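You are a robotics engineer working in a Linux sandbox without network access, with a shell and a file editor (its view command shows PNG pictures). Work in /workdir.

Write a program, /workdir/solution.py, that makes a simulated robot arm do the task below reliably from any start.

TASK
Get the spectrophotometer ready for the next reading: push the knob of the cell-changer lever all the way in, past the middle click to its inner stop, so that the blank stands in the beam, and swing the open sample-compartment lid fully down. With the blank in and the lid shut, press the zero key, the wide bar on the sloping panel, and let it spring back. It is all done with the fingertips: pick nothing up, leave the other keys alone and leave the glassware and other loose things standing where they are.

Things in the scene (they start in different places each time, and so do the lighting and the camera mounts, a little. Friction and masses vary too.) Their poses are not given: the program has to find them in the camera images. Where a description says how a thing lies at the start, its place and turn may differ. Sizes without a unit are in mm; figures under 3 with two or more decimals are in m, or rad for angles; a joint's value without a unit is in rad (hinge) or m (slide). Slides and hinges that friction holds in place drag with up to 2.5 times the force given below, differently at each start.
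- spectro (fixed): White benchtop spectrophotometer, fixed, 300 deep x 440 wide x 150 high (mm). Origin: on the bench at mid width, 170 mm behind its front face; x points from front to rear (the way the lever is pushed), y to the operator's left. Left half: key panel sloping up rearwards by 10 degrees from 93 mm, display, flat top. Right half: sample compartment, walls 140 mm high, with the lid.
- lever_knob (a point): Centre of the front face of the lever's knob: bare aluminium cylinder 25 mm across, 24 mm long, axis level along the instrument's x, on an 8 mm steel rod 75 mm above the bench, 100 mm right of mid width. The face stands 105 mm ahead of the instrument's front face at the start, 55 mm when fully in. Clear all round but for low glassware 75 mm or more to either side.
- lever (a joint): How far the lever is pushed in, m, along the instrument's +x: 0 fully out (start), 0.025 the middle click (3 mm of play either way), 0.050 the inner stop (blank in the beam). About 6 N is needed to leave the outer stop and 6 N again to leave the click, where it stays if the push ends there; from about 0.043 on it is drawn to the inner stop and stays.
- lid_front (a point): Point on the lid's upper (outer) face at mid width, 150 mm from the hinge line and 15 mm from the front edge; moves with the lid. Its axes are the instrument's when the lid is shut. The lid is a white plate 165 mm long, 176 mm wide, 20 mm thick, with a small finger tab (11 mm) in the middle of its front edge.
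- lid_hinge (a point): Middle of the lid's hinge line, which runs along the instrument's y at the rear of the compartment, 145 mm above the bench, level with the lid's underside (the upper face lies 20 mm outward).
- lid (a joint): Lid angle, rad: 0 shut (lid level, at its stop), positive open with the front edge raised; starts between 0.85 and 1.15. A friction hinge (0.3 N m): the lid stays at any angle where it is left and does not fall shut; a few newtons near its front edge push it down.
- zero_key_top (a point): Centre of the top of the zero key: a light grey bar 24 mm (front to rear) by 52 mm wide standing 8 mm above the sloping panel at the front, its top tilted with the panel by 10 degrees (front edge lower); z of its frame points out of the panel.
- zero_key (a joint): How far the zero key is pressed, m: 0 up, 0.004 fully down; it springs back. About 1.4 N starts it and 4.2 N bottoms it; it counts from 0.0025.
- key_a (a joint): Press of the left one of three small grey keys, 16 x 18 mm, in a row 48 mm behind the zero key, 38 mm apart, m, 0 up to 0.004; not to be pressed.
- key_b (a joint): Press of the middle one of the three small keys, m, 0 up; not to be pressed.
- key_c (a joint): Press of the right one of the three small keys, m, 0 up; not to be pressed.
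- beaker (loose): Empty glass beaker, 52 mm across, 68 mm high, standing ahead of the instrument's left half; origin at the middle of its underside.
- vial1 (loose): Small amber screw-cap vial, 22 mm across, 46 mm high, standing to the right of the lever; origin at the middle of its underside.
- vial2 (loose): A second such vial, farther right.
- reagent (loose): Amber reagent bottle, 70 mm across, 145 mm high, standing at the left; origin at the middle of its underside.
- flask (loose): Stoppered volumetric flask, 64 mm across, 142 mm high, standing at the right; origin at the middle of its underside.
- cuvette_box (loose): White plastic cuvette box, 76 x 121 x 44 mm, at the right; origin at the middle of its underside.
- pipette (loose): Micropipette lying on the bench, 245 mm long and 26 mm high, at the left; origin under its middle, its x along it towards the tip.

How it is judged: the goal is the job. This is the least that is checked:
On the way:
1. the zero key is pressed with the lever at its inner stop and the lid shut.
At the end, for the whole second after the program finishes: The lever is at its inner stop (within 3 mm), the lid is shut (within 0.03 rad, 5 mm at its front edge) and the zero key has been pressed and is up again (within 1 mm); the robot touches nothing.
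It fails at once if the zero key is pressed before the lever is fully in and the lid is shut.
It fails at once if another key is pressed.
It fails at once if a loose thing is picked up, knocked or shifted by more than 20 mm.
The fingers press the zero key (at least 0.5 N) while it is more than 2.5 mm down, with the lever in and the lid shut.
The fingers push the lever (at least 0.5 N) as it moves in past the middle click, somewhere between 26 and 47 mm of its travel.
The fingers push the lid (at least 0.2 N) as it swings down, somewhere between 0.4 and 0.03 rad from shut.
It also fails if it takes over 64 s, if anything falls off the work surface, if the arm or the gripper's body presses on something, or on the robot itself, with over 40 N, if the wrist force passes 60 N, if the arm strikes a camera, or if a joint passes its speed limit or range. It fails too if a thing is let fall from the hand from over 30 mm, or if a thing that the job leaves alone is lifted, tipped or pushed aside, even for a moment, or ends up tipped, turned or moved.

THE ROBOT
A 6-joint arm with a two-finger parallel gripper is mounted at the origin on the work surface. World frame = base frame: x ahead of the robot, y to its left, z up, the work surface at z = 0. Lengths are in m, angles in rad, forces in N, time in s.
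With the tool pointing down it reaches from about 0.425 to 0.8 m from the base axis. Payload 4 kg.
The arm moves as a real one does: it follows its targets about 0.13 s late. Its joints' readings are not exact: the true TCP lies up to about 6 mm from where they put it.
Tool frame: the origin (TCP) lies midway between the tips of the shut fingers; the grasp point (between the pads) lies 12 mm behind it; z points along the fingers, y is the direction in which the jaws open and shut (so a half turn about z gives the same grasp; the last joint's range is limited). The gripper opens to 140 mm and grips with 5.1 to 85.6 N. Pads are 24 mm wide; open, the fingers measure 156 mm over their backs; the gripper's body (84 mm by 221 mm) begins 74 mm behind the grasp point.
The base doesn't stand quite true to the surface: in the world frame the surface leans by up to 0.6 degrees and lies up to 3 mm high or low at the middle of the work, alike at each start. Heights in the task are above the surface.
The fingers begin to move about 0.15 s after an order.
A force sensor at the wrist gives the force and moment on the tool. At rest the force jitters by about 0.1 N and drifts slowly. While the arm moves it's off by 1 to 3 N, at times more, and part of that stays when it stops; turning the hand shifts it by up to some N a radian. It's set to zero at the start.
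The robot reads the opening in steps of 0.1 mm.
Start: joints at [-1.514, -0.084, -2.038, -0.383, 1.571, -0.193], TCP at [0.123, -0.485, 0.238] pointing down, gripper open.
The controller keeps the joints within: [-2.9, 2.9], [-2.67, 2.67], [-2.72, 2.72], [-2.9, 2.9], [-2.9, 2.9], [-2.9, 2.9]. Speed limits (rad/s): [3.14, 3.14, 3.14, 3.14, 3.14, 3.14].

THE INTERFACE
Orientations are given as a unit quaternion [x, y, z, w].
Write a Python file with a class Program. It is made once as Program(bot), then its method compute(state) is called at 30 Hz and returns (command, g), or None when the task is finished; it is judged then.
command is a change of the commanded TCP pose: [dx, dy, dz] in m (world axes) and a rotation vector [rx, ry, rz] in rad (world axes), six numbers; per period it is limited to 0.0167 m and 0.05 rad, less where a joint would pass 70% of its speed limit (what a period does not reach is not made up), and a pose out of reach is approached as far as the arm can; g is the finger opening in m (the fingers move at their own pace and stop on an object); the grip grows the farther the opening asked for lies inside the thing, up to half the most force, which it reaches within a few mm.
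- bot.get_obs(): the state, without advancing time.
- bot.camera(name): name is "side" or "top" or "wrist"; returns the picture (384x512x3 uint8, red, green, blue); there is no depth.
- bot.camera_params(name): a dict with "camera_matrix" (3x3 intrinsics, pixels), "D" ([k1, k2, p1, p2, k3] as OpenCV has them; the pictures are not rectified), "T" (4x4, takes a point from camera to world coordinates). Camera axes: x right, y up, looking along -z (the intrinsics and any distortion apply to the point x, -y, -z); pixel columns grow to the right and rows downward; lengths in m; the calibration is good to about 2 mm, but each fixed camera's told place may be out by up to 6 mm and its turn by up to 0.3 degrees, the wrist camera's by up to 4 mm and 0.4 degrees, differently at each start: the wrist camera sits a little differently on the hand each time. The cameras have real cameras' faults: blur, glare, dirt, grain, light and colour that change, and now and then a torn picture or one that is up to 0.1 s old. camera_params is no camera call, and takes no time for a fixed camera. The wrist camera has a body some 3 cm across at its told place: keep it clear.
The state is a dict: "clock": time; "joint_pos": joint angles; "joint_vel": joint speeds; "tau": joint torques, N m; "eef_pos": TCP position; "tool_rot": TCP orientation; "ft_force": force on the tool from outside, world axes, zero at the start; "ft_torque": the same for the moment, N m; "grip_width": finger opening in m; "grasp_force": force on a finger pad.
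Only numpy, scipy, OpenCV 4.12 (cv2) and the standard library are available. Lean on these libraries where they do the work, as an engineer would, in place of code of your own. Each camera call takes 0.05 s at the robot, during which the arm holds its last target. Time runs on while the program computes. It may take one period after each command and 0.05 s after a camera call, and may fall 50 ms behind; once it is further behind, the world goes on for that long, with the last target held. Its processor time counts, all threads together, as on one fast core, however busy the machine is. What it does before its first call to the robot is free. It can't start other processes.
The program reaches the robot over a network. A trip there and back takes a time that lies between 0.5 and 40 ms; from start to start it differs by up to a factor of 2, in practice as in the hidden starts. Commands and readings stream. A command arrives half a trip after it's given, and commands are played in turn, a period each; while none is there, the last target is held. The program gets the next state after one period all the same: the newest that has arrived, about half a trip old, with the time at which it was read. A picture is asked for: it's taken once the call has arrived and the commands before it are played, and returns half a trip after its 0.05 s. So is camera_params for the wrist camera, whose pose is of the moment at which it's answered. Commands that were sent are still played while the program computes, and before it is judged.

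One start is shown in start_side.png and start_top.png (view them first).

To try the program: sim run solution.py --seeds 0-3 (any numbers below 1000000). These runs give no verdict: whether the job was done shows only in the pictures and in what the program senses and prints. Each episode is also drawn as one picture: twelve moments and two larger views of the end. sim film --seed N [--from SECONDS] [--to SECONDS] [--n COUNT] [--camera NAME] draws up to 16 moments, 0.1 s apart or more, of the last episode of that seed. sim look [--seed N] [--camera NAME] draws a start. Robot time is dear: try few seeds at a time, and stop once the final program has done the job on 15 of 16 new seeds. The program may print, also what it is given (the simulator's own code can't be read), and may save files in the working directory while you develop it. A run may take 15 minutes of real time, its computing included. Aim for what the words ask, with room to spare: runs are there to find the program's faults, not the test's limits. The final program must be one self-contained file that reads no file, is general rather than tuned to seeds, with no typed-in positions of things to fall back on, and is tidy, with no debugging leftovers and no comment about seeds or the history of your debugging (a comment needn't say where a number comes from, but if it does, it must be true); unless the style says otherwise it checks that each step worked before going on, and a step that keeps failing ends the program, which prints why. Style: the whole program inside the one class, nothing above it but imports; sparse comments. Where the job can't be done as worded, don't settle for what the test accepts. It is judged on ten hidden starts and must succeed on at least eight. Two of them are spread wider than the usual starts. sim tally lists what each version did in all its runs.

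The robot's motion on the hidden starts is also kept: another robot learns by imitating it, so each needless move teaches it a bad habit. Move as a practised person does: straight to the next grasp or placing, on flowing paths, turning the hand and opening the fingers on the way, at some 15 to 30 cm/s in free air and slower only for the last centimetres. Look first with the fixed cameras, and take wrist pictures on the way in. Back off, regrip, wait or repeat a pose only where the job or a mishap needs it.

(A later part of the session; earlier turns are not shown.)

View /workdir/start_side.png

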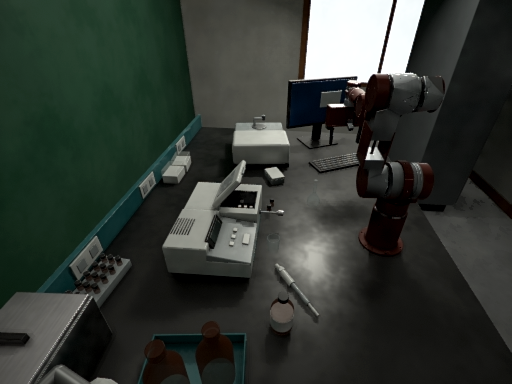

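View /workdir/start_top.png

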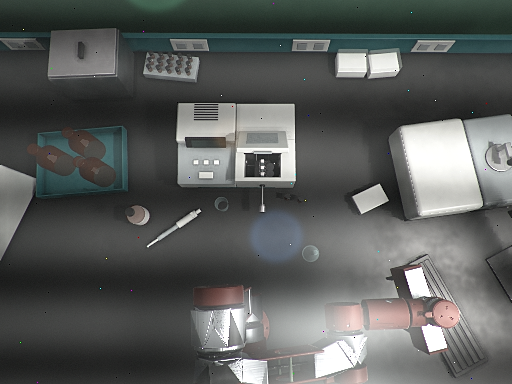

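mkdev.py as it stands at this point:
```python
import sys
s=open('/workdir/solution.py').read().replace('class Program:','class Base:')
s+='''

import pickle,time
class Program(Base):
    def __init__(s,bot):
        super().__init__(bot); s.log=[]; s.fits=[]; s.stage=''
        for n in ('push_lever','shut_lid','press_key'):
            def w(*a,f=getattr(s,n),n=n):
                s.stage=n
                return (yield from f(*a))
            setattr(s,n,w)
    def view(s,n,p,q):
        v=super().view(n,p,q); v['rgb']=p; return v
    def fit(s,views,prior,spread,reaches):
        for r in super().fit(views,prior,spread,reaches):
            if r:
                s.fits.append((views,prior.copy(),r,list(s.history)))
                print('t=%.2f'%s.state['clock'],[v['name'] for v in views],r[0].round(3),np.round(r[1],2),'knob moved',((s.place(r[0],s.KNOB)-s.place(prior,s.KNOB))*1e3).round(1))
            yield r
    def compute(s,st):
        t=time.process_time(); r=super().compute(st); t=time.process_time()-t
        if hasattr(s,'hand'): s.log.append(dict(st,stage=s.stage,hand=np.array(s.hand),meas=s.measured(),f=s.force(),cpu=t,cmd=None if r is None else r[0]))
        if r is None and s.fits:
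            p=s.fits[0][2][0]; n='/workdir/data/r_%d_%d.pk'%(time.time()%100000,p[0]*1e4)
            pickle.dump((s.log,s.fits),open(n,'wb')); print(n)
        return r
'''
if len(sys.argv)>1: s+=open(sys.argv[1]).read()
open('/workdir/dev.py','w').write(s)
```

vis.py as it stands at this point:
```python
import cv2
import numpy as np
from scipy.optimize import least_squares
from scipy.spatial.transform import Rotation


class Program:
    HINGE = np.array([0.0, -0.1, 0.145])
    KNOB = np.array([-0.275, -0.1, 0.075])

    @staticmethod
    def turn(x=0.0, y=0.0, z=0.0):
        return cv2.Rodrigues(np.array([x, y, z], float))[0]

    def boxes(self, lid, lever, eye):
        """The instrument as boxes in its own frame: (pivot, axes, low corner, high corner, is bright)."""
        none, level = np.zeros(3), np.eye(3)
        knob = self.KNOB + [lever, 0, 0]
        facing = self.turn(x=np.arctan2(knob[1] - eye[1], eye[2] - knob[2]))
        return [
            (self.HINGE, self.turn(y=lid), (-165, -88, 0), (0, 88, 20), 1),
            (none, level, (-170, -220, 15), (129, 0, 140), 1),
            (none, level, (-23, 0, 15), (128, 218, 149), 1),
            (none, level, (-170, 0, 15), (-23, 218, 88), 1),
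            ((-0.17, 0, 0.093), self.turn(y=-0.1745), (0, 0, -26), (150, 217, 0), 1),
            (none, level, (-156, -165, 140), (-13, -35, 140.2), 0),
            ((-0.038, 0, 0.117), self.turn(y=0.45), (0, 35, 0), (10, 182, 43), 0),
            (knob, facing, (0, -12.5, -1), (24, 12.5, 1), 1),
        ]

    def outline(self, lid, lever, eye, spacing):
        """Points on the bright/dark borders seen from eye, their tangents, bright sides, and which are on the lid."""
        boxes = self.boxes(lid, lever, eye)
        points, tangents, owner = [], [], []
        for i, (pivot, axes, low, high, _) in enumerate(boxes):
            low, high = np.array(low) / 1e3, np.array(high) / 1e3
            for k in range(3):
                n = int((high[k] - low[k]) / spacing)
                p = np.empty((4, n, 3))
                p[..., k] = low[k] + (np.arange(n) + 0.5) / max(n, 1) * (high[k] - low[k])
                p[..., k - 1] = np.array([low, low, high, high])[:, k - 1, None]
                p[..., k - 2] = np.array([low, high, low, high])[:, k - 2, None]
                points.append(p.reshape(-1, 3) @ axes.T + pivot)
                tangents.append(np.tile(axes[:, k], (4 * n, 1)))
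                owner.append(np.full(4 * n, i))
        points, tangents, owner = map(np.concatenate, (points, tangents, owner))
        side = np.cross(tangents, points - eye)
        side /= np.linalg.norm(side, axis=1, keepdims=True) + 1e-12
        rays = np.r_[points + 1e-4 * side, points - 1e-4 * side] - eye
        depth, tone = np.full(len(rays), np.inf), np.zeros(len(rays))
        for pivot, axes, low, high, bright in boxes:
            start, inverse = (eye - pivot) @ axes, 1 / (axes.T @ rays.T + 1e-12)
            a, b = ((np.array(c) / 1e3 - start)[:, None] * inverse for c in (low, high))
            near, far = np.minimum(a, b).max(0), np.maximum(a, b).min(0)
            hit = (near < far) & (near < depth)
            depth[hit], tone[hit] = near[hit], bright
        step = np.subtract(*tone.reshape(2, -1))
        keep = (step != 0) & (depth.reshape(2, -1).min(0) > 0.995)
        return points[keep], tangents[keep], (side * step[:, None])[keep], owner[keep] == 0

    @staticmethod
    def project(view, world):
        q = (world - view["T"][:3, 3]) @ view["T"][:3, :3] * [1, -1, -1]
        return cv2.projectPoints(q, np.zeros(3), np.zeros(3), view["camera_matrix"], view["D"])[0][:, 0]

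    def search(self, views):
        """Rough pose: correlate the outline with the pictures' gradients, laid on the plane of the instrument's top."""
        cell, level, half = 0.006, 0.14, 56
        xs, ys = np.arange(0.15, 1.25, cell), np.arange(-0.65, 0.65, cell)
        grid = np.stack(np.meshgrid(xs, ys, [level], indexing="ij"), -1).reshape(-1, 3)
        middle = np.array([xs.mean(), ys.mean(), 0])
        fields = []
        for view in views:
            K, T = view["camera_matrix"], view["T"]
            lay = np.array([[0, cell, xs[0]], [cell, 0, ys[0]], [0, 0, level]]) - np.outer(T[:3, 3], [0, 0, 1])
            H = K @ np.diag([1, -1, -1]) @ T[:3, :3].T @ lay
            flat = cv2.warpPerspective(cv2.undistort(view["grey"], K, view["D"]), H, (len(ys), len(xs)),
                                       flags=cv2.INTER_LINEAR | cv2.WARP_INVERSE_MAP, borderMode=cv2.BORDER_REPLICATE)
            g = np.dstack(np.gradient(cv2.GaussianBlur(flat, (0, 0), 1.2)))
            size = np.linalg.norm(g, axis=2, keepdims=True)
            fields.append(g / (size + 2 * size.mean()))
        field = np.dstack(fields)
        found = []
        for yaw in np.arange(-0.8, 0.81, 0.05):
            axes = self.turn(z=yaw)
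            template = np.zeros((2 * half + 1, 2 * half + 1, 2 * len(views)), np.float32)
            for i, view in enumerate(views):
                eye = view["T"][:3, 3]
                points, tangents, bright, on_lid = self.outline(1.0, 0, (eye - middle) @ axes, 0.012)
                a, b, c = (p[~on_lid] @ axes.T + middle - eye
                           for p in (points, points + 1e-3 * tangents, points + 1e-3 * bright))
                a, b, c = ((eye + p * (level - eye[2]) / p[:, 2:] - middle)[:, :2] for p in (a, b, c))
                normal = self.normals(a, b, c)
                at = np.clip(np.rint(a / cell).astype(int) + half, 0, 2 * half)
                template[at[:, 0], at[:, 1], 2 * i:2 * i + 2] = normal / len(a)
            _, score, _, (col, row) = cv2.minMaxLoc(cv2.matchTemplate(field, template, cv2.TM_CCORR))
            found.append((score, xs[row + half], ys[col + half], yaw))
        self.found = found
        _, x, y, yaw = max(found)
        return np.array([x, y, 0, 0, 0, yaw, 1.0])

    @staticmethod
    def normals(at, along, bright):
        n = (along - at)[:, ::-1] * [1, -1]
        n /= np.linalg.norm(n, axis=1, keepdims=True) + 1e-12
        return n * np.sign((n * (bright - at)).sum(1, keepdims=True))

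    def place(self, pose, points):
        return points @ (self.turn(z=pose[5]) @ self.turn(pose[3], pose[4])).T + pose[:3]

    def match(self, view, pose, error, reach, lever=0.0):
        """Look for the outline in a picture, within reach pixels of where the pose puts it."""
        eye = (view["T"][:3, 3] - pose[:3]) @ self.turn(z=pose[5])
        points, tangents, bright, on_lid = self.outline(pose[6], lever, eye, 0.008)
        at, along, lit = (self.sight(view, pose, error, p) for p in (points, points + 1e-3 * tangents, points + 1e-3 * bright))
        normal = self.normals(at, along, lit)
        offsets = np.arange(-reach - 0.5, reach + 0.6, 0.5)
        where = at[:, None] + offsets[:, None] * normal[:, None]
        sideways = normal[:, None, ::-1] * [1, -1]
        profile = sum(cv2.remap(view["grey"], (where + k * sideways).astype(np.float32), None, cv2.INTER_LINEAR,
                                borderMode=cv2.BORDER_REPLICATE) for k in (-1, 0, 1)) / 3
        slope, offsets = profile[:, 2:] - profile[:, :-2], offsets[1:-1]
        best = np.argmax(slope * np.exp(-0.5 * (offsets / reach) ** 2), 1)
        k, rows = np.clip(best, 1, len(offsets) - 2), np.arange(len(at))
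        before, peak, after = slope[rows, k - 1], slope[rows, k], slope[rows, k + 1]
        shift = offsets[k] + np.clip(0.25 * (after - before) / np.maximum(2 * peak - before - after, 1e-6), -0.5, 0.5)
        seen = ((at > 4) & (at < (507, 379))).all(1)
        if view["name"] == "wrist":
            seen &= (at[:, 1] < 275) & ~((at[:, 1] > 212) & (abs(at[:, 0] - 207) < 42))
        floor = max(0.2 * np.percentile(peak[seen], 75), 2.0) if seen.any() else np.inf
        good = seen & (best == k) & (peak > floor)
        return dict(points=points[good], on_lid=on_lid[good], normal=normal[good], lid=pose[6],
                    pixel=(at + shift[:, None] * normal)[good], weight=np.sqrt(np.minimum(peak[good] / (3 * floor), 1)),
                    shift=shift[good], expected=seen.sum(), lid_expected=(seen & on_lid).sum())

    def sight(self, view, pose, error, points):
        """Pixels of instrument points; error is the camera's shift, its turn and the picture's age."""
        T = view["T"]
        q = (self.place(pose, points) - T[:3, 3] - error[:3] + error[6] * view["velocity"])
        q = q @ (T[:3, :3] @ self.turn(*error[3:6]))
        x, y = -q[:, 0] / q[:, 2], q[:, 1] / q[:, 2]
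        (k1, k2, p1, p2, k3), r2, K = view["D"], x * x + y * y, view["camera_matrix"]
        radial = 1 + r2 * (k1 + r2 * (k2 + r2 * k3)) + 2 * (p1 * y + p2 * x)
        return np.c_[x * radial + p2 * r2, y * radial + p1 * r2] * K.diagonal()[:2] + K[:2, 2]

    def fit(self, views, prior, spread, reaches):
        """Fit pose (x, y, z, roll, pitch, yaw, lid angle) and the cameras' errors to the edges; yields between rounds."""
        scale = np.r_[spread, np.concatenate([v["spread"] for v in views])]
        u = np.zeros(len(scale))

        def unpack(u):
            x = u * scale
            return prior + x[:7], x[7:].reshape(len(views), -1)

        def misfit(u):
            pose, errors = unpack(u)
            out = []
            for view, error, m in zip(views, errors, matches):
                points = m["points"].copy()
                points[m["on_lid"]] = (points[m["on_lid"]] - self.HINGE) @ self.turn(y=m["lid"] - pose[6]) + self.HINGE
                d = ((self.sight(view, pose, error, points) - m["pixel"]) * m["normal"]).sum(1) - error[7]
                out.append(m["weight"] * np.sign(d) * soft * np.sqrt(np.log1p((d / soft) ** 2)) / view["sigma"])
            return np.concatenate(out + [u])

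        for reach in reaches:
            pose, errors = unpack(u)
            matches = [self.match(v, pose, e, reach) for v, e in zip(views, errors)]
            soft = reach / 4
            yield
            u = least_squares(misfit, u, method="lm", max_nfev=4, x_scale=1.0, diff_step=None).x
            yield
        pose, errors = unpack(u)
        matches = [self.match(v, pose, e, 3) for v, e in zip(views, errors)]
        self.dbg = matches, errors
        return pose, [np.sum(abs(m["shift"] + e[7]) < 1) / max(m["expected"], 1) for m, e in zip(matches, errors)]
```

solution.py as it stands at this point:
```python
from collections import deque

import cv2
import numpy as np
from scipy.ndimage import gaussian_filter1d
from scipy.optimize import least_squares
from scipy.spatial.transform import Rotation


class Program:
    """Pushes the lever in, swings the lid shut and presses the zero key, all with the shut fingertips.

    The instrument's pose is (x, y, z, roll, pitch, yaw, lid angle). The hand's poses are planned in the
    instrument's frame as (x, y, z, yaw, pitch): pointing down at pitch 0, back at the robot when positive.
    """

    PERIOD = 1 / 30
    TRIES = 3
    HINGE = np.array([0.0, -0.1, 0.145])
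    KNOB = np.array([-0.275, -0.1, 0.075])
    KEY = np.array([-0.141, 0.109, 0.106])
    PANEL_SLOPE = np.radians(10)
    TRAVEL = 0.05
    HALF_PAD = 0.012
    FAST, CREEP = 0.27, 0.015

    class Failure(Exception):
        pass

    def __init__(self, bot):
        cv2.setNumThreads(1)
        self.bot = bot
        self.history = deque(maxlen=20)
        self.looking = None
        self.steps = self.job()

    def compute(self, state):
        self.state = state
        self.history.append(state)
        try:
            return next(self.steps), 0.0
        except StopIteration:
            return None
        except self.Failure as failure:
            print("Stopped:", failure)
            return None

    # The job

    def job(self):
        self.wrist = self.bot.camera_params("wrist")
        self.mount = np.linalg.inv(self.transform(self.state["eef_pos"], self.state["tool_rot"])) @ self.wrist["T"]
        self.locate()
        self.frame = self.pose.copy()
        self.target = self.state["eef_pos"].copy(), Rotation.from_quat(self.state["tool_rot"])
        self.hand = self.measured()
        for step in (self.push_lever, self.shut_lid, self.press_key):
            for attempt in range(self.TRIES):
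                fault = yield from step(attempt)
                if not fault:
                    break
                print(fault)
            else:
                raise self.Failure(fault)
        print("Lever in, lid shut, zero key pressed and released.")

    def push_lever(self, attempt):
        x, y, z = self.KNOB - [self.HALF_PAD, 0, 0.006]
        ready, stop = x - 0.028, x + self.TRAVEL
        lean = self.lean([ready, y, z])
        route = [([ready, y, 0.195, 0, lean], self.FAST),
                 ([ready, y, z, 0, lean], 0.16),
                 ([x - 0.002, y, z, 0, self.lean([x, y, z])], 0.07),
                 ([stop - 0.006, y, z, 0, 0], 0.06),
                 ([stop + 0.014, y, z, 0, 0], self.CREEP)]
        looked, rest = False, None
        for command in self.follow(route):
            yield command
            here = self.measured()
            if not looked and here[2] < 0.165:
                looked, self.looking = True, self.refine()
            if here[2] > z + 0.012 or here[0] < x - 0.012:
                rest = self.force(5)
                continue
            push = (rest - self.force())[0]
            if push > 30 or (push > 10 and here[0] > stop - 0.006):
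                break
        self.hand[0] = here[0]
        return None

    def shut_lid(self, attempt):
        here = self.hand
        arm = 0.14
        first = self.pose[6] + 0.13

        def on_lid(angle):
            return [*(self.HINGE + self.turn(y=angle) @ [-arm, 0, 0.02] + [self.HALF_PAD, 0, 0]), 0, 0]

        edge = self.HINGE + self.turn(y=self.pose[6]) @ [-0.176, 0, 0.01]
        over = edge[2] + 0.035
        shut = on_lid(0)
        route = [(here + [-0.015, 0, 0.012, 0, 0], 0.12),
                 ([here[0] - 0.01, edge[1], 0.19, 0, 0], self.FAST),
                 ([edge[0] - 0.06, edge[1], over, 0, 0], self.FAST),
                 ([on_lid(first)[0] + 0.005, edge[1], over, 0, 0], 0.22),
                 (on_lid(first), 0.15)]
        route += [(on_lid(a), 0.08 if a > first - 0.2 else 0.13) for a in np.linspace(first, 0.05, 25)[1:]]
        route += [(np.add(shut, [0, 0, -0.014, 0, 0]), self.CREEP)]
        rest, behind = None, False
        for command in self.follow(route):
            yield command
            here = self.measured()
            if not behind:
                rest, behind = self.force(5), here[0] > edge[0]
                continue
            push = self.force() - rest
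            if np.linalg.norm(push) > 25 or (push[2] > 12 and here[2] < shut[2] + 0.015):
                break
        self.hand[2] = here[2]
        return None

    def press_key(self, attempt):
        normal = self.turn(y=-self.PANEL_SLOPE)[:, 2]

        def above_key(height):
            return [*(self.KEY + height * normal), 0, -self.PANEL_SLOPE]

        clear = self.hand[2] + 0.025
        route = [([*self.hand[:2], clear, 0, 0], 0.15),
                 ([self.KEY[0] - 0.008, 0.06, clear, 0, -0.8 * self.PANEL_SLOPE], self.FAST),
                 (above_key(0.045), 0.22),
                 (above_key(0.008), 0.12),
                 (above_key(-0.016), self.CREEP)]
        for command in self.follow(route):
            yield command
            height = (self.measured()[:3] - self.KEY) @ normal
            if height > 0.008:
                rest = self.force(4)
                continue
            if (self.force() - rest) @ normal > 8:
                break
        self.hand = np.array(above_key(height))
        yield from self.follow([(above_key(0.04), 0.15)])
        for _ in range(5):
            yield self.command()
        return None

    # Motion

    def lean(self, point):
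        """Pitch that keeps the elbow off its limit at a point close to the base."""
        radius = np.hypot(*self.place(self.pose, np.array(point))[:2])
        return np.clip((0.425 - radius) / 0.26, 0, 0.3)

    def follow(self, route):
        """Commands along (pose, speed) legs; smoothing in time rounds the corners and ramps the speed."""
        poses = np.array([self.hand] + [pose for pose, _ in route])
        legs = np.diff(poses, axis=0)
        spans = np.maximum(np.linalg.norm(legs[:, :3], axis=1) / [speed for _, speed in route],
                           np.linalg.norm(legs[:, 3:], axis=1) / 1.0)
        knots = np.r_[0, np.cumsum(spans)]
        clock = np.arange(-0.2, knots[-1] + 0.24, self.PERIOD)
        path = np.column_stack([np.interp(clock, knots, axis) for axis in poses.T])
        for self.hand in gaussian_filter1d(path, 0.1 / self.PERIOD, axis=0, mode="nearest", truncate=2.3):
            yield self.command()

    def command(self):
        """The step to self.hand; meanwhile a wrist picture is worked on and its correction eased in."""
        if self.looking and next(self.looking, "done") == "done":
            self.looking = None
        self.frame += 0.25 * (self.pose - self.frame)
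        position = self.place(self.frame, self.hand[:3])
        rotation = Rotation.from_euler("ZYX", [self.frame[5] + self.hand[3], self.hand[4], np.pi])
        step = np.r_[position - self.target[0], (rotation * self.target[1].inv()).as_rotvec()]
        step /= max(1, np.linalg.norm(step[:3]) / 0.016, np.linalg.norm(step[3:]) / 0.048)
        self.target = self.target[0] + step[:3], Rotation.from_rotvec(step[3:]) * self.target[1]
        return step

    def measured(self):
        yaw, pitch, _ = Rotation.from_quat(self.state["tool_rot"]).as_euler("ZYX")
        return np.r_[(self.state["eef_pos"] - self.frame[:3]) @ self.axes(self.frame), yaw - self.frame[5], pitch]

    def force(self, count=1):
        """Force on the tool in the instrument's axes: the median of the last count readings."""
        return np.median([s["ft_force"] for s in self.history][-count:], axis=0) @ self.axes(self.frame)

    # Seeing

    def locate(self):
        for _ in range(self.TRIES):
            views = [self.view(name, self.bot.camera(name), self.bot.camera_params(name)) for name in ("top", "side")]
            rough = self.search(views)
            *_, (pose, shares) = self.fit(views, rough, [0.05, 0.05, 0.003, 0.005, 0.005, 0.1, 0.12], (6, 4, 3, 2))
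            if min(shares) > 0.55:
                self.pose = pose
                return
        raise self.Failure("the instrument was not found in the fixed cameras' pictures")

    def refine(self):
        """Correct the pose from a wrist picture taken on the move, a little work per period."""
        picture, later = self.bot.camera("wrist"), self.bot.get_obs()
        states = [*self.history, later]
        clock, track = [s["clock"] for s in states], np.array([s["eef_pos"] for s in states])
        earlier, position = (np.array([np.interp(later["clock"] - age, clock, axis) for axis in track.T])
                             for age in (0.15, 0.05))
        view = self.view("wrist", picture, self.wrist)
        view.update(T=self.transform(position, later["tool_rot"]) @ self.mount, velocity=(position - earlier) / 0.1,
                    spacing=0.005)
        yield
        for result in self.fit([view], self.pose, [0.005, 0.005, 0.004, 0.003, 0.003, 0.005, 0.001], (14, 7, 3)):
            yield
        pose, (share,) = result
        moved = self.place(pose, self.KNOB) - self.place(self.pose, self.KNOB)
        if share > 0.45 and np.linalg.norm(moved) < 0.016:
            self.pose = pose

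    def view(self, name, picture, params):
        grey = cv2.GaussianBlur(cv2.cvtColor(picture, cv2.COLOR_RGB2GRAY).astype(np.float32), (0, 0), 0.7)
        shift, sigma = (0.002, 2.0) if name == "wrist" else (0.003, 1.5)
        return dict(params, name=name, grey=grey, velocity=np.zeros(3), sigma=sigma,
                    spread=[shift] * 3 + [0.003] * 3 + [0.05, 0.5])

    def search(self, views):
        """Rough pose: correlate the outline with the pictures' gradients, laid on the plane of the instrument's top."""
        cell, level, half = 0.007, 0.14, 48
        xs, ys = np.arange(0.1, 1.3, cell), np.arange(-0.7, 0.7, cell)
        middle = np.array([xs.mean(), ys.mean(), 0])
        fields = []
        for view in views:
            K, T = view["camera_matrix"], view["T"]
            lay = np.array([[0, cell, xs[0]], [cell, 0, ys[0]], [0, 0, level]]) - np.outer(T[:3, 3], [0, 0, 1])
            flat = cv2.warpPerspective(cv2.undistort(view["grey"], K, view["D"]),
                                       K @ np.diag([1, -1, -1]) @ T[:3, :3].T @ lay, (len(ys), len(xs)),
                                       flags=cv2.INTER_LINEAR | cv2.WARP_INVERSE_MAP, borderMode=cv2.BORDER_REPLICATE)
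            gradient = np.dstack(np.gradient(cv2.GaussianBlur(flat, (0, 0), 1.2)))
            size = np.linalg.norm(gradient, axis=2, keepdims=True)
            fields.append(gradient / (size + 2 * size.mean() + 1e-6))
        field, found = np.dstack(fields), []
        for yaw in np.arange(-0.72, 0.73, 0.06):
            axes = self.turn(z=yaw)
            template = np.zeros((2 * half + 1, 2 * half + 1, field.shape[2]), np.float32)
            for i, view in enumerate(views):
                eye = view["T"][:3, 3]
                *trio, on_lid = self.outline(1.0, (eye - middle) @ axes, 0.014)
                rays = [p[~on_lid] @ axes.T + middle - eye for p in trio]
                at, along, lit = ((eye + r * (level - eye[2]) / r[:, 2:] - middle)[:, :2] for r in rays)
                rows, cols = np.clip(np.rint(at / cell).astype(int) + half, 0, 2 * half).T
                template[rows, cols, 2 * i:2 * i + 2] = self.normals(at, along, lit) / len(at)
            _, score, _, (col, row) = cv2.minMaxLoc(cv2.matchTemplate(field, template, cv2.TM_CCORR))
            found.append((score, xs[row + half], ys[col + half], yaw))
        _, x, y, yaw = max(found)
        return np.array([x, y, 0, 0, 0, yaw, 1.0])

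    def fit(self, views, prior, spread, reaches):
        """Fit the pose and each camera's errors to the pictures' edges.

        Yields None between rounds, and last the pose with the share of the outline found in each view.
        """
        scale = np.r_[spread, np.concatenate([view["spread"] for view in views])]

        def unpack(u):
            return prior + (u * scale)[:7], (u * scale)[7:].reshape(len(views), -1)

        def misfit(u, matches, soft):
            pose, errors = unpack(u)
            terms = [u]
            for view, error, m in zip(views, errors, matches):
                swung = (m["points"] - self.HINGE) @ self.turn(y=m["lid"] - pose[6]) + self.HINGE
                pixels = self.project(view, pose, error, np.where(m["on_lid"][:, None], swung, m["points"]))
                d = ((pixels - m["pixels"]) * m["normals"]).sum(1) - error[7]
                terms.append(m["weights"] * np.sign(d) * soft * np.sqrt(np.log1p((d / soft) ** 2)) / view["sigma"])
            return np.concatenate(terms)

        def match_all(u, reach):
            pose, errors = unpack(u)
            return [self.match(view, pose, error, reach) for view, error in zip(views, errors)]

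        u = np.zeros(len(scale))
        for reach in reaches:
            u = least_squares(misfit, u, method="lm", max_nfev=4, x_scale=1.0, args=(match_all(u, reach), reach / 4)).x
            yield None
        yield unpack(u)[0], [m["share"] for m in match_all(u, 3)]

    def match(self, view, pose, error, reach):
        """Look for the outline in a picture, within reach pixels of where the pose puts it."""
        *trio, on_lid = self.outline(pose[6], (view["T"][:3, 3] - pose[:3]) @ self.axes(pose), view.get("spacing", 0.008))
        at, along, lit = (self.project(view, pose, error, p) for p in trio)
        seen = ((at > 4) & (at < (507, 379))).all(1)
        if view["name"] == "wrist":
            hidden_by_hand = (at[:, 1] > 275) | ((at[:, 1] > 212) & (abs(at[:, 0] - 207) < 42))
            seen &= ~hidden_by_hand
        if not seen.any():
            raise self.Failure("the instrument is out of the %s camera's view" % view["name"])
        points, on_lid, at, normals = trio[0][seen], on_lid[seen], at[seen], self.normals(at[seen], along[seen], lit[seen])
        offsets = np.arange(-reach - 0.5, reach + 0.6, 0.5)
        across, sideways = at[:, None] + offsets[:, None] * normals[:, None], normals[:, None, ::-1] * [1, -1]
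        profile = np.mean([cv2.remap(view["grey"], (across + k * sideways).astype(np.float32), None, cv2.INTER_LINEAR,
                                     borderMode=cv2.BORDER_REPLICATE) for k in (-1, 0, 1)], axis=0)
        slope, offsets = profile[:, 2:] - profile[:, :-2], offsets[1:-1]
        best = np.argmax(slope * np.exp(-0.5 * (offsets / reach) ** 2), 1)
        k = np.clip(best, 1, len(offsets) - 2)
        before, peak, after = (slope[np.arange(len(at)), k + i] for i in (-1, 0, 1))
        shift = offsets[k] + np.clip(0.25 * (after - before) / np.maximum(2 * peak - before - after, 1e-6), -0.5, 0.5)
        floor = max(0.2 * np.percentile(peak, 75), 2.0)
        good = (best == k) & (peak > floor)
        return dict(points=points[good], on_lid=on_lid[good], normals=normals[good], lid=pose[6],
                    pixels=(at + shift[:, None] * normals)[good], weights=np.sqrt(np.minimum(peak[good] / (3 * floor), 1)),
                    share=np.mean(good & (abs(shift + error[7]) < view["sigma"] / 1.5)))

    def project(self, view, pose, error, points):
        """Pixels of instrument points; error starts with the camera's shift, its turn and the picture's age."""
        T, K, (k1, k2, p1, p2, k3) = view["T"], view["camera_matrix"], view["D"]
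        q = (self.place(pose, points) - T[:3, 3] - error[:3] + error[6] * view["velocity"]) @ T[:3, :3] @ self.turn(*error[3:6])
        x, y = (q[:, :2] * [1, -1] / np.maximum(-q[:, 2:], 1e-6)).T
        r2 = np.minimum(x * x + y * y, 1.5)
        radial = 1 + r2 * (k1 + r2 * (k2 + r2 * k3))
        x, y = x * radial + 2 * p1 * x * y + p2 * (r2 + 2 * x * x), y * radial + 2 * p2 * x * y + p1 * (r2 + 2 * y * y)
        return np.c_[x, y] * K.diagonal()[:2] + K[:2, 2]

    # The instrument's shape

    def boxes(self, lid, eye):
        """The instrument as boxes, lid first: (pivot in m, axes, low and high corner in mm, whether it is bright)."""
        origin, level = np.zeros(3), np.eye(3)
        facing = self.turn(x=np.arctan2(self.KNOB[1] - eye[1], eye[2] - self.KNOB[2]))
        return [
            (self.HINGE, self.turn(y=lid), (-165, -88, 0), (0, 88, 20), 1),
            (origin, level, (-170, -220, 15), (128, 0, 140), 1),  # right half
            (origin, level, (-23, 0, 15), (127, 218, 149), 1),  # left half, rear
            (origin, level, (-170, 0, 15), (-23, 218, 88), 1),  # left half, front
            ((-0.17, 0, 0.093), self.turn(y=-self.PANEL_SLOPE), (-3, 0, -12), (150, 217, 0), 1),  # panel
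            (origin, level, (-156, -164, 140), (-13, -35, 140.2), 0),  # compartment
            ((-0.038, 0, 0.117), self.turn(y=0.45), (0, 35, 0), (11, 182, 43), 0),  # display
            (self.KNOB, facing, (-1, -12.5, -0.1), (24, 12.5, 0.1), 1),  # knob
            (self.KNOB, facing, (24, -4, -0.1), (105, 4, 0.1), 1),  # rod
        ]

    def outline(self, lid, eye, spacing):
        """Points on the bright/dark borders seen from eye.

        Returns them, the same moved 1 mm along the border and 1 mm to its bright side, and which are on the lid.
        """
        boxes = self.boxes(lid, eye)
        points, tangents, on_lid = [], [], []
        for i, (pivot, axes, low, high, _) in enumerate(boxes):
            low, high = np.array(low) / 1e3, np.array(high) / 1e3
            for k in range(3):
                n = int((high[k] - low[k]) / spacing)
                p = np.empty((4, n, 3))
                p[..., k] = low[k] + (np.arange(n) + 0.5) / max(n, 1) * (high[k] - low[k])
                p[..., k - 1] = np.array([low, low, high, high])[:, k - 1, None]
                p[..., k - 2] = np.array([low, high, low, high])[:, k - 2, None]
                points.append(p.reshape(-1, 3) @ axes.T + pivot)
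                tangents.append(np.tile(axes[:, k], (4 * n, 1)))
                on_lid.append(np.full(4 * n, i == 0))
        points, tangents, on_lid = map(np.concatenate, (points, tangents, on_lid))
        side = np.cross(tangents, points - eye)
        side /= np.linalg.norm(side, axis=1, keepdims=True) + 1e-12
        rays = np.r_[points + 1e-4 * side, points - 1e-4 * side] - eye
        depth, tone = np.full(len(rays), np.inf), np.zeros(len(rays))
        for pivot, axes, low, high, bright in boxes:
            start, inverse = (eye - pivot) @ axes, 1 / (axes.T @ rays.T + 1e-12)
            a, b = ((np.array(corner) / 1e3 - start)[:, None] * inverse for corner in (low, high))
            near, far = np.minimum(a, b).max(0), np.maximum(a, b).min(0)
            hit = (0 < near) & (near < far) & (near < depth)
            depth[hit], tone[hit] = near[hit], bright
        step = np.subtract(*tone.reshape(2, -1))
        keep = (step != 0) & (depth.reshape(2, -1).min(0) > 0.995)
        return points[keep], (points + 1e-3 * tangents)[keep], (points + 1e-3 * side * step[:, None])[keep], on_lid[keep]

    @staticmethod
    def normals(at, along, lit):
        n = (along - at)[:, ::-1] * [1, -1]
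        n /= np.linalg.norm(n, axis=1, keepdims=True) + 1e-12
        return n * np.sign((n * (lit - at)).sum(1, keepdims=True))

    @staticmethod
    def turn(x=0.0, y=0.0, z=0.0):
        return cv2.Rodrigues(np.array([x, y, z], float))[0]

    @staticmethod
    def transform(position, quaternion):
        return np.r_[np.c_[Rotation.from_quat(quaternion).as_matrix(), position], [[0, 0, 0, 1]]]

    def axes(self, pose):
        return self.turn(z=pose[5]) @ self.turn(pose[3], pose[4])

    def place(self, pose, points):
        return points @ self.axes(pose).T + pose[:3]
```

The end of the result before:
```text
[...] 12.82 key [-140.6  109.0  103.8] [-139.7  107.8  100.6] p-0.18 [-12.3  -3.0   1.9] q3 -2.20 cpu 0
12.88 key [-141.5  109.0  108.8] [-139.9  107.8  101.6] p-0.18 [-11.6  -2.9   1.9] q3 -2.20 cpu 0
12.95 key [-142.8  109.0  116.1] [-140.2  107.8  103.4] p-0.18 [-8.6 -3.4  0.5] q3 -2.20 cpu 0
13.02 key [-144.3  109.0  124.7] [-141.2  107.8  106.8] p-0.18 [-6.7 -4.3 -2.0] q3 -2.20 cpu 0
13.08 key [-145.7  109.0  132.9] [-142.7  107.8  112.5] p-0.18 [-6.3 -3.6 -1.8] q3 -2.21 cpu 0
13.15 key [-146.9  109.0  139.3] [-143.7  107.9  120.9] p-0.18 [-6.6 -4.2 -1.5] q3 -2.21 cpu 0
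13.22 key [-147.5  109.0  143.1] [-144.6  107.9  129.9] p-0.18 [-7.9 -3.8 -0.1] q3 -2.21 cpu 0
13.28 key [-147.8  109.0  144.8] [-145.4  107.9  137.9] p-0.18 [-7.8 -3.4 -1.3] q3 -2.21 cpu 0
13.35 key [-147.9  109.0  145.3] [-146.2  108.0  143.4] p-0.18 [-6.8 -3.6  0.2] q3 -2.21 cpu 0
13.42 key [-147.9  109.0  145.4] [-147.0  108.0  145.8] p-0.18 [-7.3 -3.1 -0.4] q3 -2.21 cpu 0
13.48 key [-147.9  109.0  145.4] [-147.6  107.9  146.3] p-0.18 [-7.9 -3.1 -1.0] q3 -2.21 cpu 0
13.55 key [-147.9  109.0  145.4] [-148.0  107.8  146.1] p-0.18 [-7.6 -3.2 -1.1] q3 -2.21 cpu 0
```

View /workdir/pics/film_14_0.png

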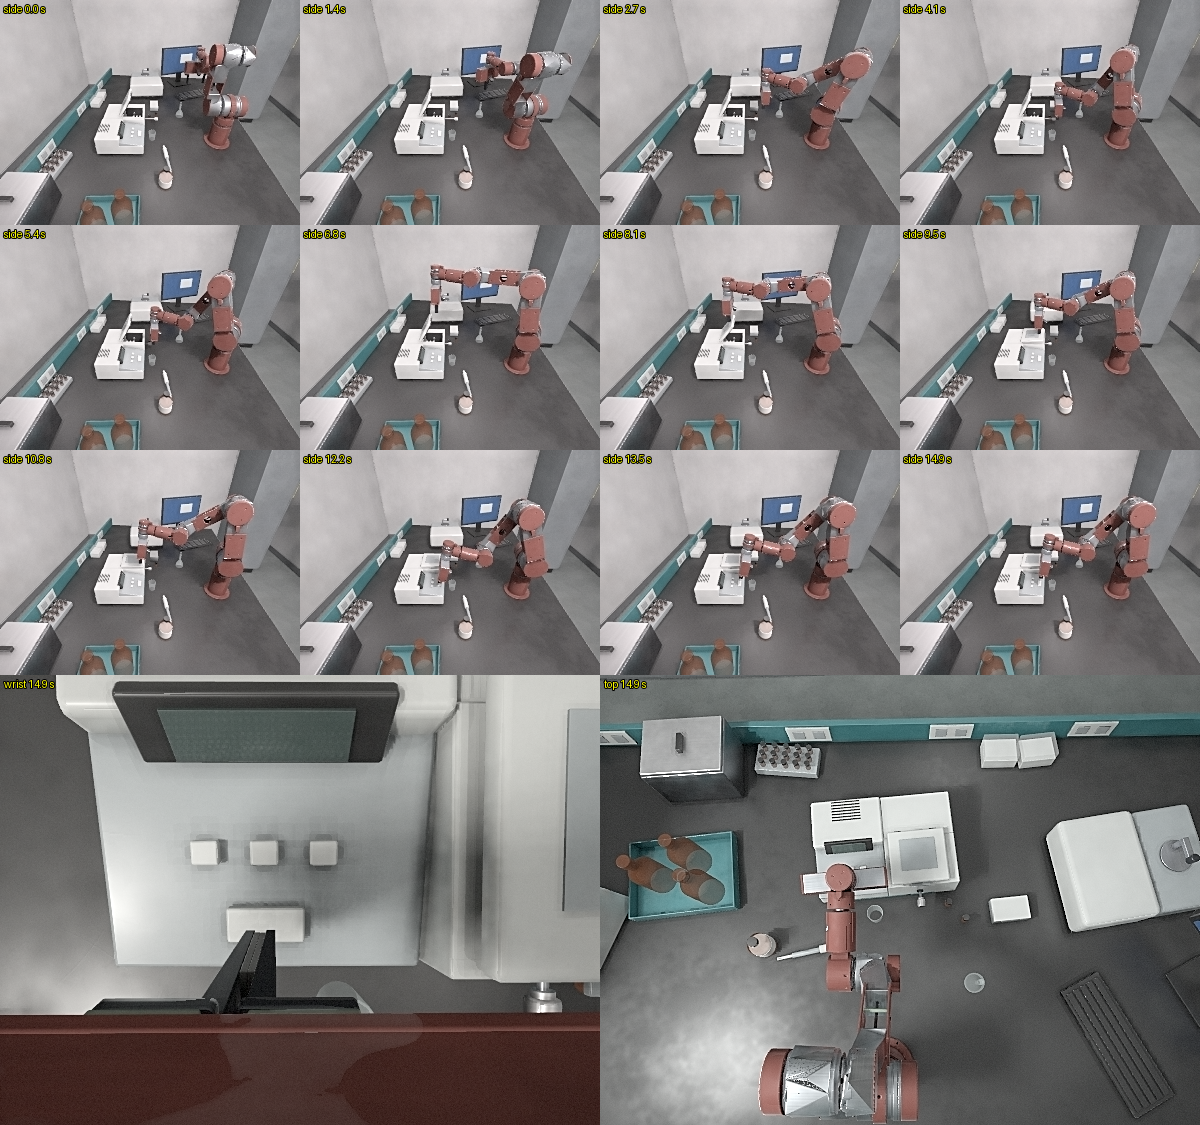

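```bash
cd /workdir; python3 - <<'E'
s=open('solution.py').read()
a=s.index('    def job(self):');b=s.index('    def lean(')
s=s[:a]+'''    def job(self):
        self.wrist = self.bot.camera_params("wrist")
        self.mount = np.linalg.inv(self.transform(self.state["eef_pos"], self.state["tool_rot"])) @ self.wrist["T"]
        self.pose = self.locate()
        self.frame = self.pose.copy()
        self.target = self.state["eef_pos"].copy(), Rotation.from_quat(self.state["tool_rot"])
        self.hand = self.measured()
        for name, step in (("lever", self.push_lever), ("lid", self.shut_lid), ("zero key", self.press_key)):
            fault = None
            for _ in range(self.TRIES):
                fault = yield from step(fault)
                if not fault:
                    break
                print(f"{name}: {fault}")
            else:
                yield from self.follow([(self.hand + [-0.015, 0, 0.03, 0, 0], 0.1)])
                raise self.Failure(f"{name}, after {self.TRIES} tries: {fault}")
        print("Lever in, lid shut, zero key pressed and released.")

    def push_lever(self, last_fault):
        x, y, z = self.KNOB - [self.HALF_PAD, 0, 0.006]
        ready, stop = x - 0.028, x + self.TRAVEL
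        lean = self.lean([ready, y, z])
        route = [([ready, y, self.hand[2], 0, lean], 0.1)] if last_fault else []
        route += [([ready, y, self.OVER_GLASSWARE, 0, lean], self.FAST),
                  ([ready, y, z, 0, lean], 0.16),
                  ([x, y, z, 0, self.lean([x, y, z])], 0.07),
                  ([stop - 0.006, y, z, 0, 0], 0.06),
                  ([stop + 0.012, y, z, 0, 0], self.CREEP)]
        risen = looked = touched = False

        def in_air(here, push):
            nonlocal risen, looked, touched
            risen |= here[2] > self.OVER_GLASSWARE - 0.025
            if risen and not looked and here[2] < self.OVER_GLASSWARE - 0.03:
                looked, self.looking = True, self.refine()
            if not looked or here[2] > z + 0.012 or here[0] < x - 0.012:
                return True
            if not touched and push > 4.5:
                touched = True
                # The knob has moved about 1.5 mm by the time the touch is felt.
                if here[0] < x + 0.012:
                    self.correct([here[0] - 0.0015 - x, 0, 0])
            return False

        return (yield from self.push(route, [stop, y, z], [1, 0, 0], 10, in_air))

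    def shut_lid(self, last_fault):
        def on_lid(angle):
            return np.r_[self.HINGE + self.turn(y=angle) @ [-0.14, 0, 0.02] + [self.HALF_PAD, 0, 0], 0, 0]

        first, shut = self.pose[6] + 0.12, on_lid(0)
        tab = self.HINGE + self.turn(y=self.pose[6]) @ [-0.176, 0, 0.01]
        over = tab[2] + 0.035
        crest = ([tab[0] - 0.05, tab[1], over, 0, 0], self.FAST)
        if last_fault == self.BLOCKED:
            route = [([*self.hand[:2], over, 0, 0], 0.15)]
        elif last_fault:
            route = [(shut + [0, 0, 0.015, 0, 0], 0.1), (shut + [-0.09, 0, 0.015, 0, 0], 0.15), crest]
        else:
            route = [(self.hand + [-0.018, 0, 0.016, 0, 0], 0.15), crest]
        route += [([on_lid(first)[0], tab[1], over, 0, 0], 0.24), (on_lid(first), 0.16)]
        route += [(on_lid(a), 0.09 if a > first - 0.2 else np.clip(0.55 * (a - 0.02), self.CREEP, 0.15))
                  for a in np.linspace(first, 0, 50)[1:]]
        route += [(shut - [0, 0, 0.014, 0, 0], self.CREEP)]
        behind = False

        def in_air(here, push):
            nonlocal behind
            behind |= here[0] > tab[0] and here[2] > tab[2] + 0.015
            return not behind

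        fault = yield from self.push(route, shut[:3], [0, 0, -1], 9, in_air, tolerance=0.012)
        if not fault:
            self.correct([0, 0, self.measured()[2] - shut[2]])
        return fault

    def press_key(self, last_fault):
        normal = self.turn(y=-self.PANEL_SLOPE)[:, 2]

        def above_key(height):
            return np.r_[self.KEY + height * normal, 0, -self.PANEL_SLOPE]

        if last_fault:
            route, self.looking = [], self.refine()
        else:
            clear = self.hand[2] + 0.025
            route = [([*self.hand[:2], clear, 0, 0], 0.15),
                     ([self.KEY[0] - 0.008, 0.06, clear, 0, -0.8 * self.PANEL_SLOPE], self.FAST)]
        route += [(above_key(0.045), 0.22), (above_key(0.009), 0.12), (above_key(0.002), 0.025), (above_key(-0.014), 0.01)]
        felt = []

        def in_air(here, push):
            felt.append(((here - self.KEY) @ normal, push))
            return felt[-1][0] > 0.006

        fault = yield from self.push(route, above_key(-0.004)[:3], -normal, 6.5, in_air)
        yield from self.follow([(above_key(0.045), 0.15)])
        if fault:
            return fault
        # Unlike the panel, the key gives way under its spring's force before it bottoms.
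        spring = [push for height, push in felt if 0.0005 < height - felt[-1][0] < 0.0025]
        if not spring or np.median(spring) < 1.0:
            return "what was pressed did not give like the key"
        if (self.measured()[:3] - self.KEY) @ normal < 0.015:
            return "the fingers did not come off the key"
        return None

    # Motion

    def push(self, route, stop, direction, firm, in_air, tolerance=0.008):
        """Follow the route until the fingers meet a hard stop where it is expected; returns the fault, if any.

        in_air(position, pushing force) says while the force sensor may still be tared.
        """
        rest, pushes = self.force(5), deque([0.0], maxlen=5)
        for command in self.follow(route):
            yield command
            here, load = self.measured(), rest - self.force()
            pushes.append(load @ direction)
            free = in_air(here[:3], pushes[-1])
            if free and np.linalg.norm(load) < 10:
                rest = self.force(7)
            arrived = not free and (stop - here[:3]) @ direction < tolerance
            stopped = arrived and pushes[-1] > max(firm, min(pushes) + 2.5)
            if stopped or np.linalg.norm(load) > (25 if free else 40):
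                # The target runs ahead of the arm: take it back, and a little more, to unload at once.
                lead = (self.hand - here)[:3]
                self.hand[:3] -= (lead @ direction + 0.001) * np.array(direction) if stopped else lead
                return None if stopped else self.BLOCKED
        return "no stop was felt"

    def correct(self, shift):
        self.pose[:3] = self.place(self.frame, np.array(shift))

'''+s[b:]
s=s.replace('''    FAST, CREEP = 0.27, 0.015
''','''    OVER_GLASSWARE = 0.195
    FAST, CREEP = 0.27, 0.012
    BLOCKED = "the fingers were blocked on the way"
''').replace("0.109, 0.106","0.11, 0.106")
s=s.replace('''                self.pose = pose
                return
        raise''','''                return pose
        raise''')
open('solution.py','w').write(s)
E
cat > summ.py <<'E'
import pickle,sys,glob,os,numpy as np
np.set_printoptions(precision=1,suppress=True,linewidth=190,floatmode='fixed')
from solution import Program
P=Program(None)
for f in sorted(glob.glob('data/r_*'),key=os.path.getmtime)[-int(sys.argv[1]):]:
    log,fits=pickle.load(open(f,'rb'));o=f[5:]
    p0=fits[0][2][0];p1=fits[1][2][0]
    for st,e in (('push_lever',[-237,-100,69]),('shut_lid',[-128,-100,165]),('press_key',[-140.3,110,102])):
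        idx=[i for i,l in enumerate(log) if l['stage']==st]
        if not idx: continue
        F=np.array([l['f'] for l in log]);rest=np.median(F[100:],0)
        i=idx[-1]+1 if st!='press_key' else min(idx,key=lambda i:log[i]['meas'][2])
        i=min(i,len(log)-1)
        w=(log[i]['eef_pos']-p1[:3])@P.axes(p1)*1e3-e
        if st=='press_key': w=log[i]['meas'][:3]*1e3-e
        mid=np.linalg.norm(F[max(idx[0]+10,i-50):i-3]-rest,axis=1).max()
        o+=' | %s %s mid%.0f pk%.0f t%.1f'%(st[-3:],w,mid,np.linalg.norm(F[i-3:i+8]-rest,axis=1).max(),log[i]['clock'])
    print(o,'q3 %.2f'%min(l['joint_pos'][2] for l in log),'%.2f'%max(l['joint_pos'][2] for l in log))
E
python3 mkdev.py; sim run dev.py --seeds 8-11; python3 summ.py 4
```

```text
seed 8: ran (8.1 s, 0.29 s of it while the program computed)
  peaks (forces smoothed over 0.04 s; joint_speed as a share of its limit): {'wrist_N': 33.17, 'joint_speed': 0.26}
  printed:
    t=0.00 ['top', 'side'] [ 0.727  0.    -0.001  0.     0.003 -0.211  0.986] [0.93 0.84] knob moved [ 5.1 -8.5 -0.6]
    t=3.22 ['wrist'] [ 0.724  0.008 -0.001  0.     0.003 -0.214  0.986] [0.82] knob moved [-2.9  9.2  0.3]
    lid: the fingers were blocked on the way
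    lid: the fingers were blocked on the way
    lid: the fingers were blocked on the way
    Stopped: lid, after 3 tries: the fingers were blocked on the way
    /workdir/data/r_19279_7268.pk
seed 9: ran (17.07 s, 0.31 s of it while the program computed)
  peaks (forces smoothed over 0.04 s; joint_speed as a share of its limit): {'wrist_N': 30.21, 'joint_speed': 0.3}
  printed:
    t=0.00 ['top', 'side'] [ 6.880e-01  3.000e-02 -3.000e-03  6.000e-03  1.000e-03  2.220e-01
      1.068e+00] [0.99 0.88] knob moved [-2.7 -1.4 -3.2]
    t=2.96 ['wrist'] [ 6.810e-01  3.000e-02 -3.000e-03  6.000e-03  1.000e-03  2.210e-01
      1.068e+00] [0.9] knob moved [-6.9  0.6  0.1]
    lid: the fingers were blocked on the way
    zero key: the fingers were blocked on the way
    t=13.47 ['wrist'] [ 6.800e-01  2.900e-02 -4.000e-03  5.000e-03  1.000e-03  2.190e-01
      1.068e+00] [0.54] knob moved [-1.7 -0.9  2.3]
    Lever in, lid shut, zero key pressed and released.
    /workdir/data/r_19285_6881.pk
seed 10: ran (16.82 s, 0.32 s of it while the program computed)
  peaks (forces smoothed over 0.04 s; joint_speed as a share of its limit): {'wrist_N': 37.06, 'joint_speed': 0.32}
  printed:
    t=0.00 ['top', 'side'] [ 7.250e-01 -1.110e-01 -3.000e-03  1.000e-03  2.000e-03 -3.040e-01
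      1.002e+00] [0.97 0.9 ] knob moved [  2.1 -11.6  -2.8]
    t=2.98 ['wrist'] [ 0.721 -0.103 -0.004 -0.     0.002 -0.301  1.002] [0.81] knob moved [-4.3  7.  -0.6]
    lid: the fingers were blocked on the way
    zero key: the fingers were blocked on the way
    t=13.43 ['wrist'] [ 0.722 -0.104 -0.007 -0.     0.003 -0.301  1.002] [0.6] knob moved [-1.  -0.1 -0.5]
    Lever in, lid shut, zero key pressed and released.
    /workdir/data/r_19284_7249.pk
seed 11: ran (18.01 s, 0.3 s of it while the program computed)
  peaks (forces smoothed over 0.04 s; joint_speed as a share of its limit): {'wrist_N': 41.99, 'joint_speed': 0.26}
  printed:
    t=0.00 ['top', 'side'] [ 0.678 -0.004 -0.001  0.004  0.003  0.105  0.896] [0.95 0.9 ] knob moved [-5.1 -0.7 -0. ]
    t=2.87 ['wrist'] [ 0.672 -0.003 -0.001  0.004  0.004  0.102  0.896] [0.69] knob moved [-5.8  2.5 -0. ]
    lid: the fingers were blocked on the way
    zero key: what was pressed did not give like the key
    t=14.62 ['wrist'] [ 0.671 -0.002 -0.007  0.003  0.004  0.101  0.896] [0.59] knob moved [-2.4  0.6  0. ]
    Lever in, lid shut, zero key pressed and released.
    /workdir/data/r_19284_6775.pk
seed 8 drawn, picture: /workdir/pics/film_18_8.png
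seed 9 drawn, picture: /workdir/pics/film_18_9.png
seed 10 drawn, picture: /workdir/pics/film_18_10.png
seed 11 drawn, picture: /workdir/pics/film_18_11.png
4 run
r_19279_7268.pk | ver [ 0.9 -1.1  1.2] mid19 pk36 t5.3 | lid [-121.2   -3.5  -33.0] mid10 pk2 t6.8 q3 -2.53 -2.04
r_19284_6775.pk | ver [ 1.0 -1.5  6.6] mid19 pk29 t5.1 | lid [-0.1 -2.1 -0.0] mid5 pk37 t11.0 | key [ 0.5 -1.4  2.4] mid18 pk44 t13.7 q3 -2.55 -1.36
r_19284_7249.pk | ver [ 0.4 -1.3  3.5] mid19 pk34 t5.1 | lid [ 1.0 -1.6 -0.0] mid15 pk39 t11.2 | key [ 0.4 -1.1  2.8] mid6 pk25 t14.8 q3 -2.53 -1.14
r_19285_6881.pk | ver [-1.9 -1.3  4.1] mid19 pk26 t4.9 | lid [ 0.0 -2.0 -0.0] mid4 pk32 t11.1 | key [ 0.2 -1.3  0.5] mid4 pk25 t15.0 q3 -2.54 -1.14
```

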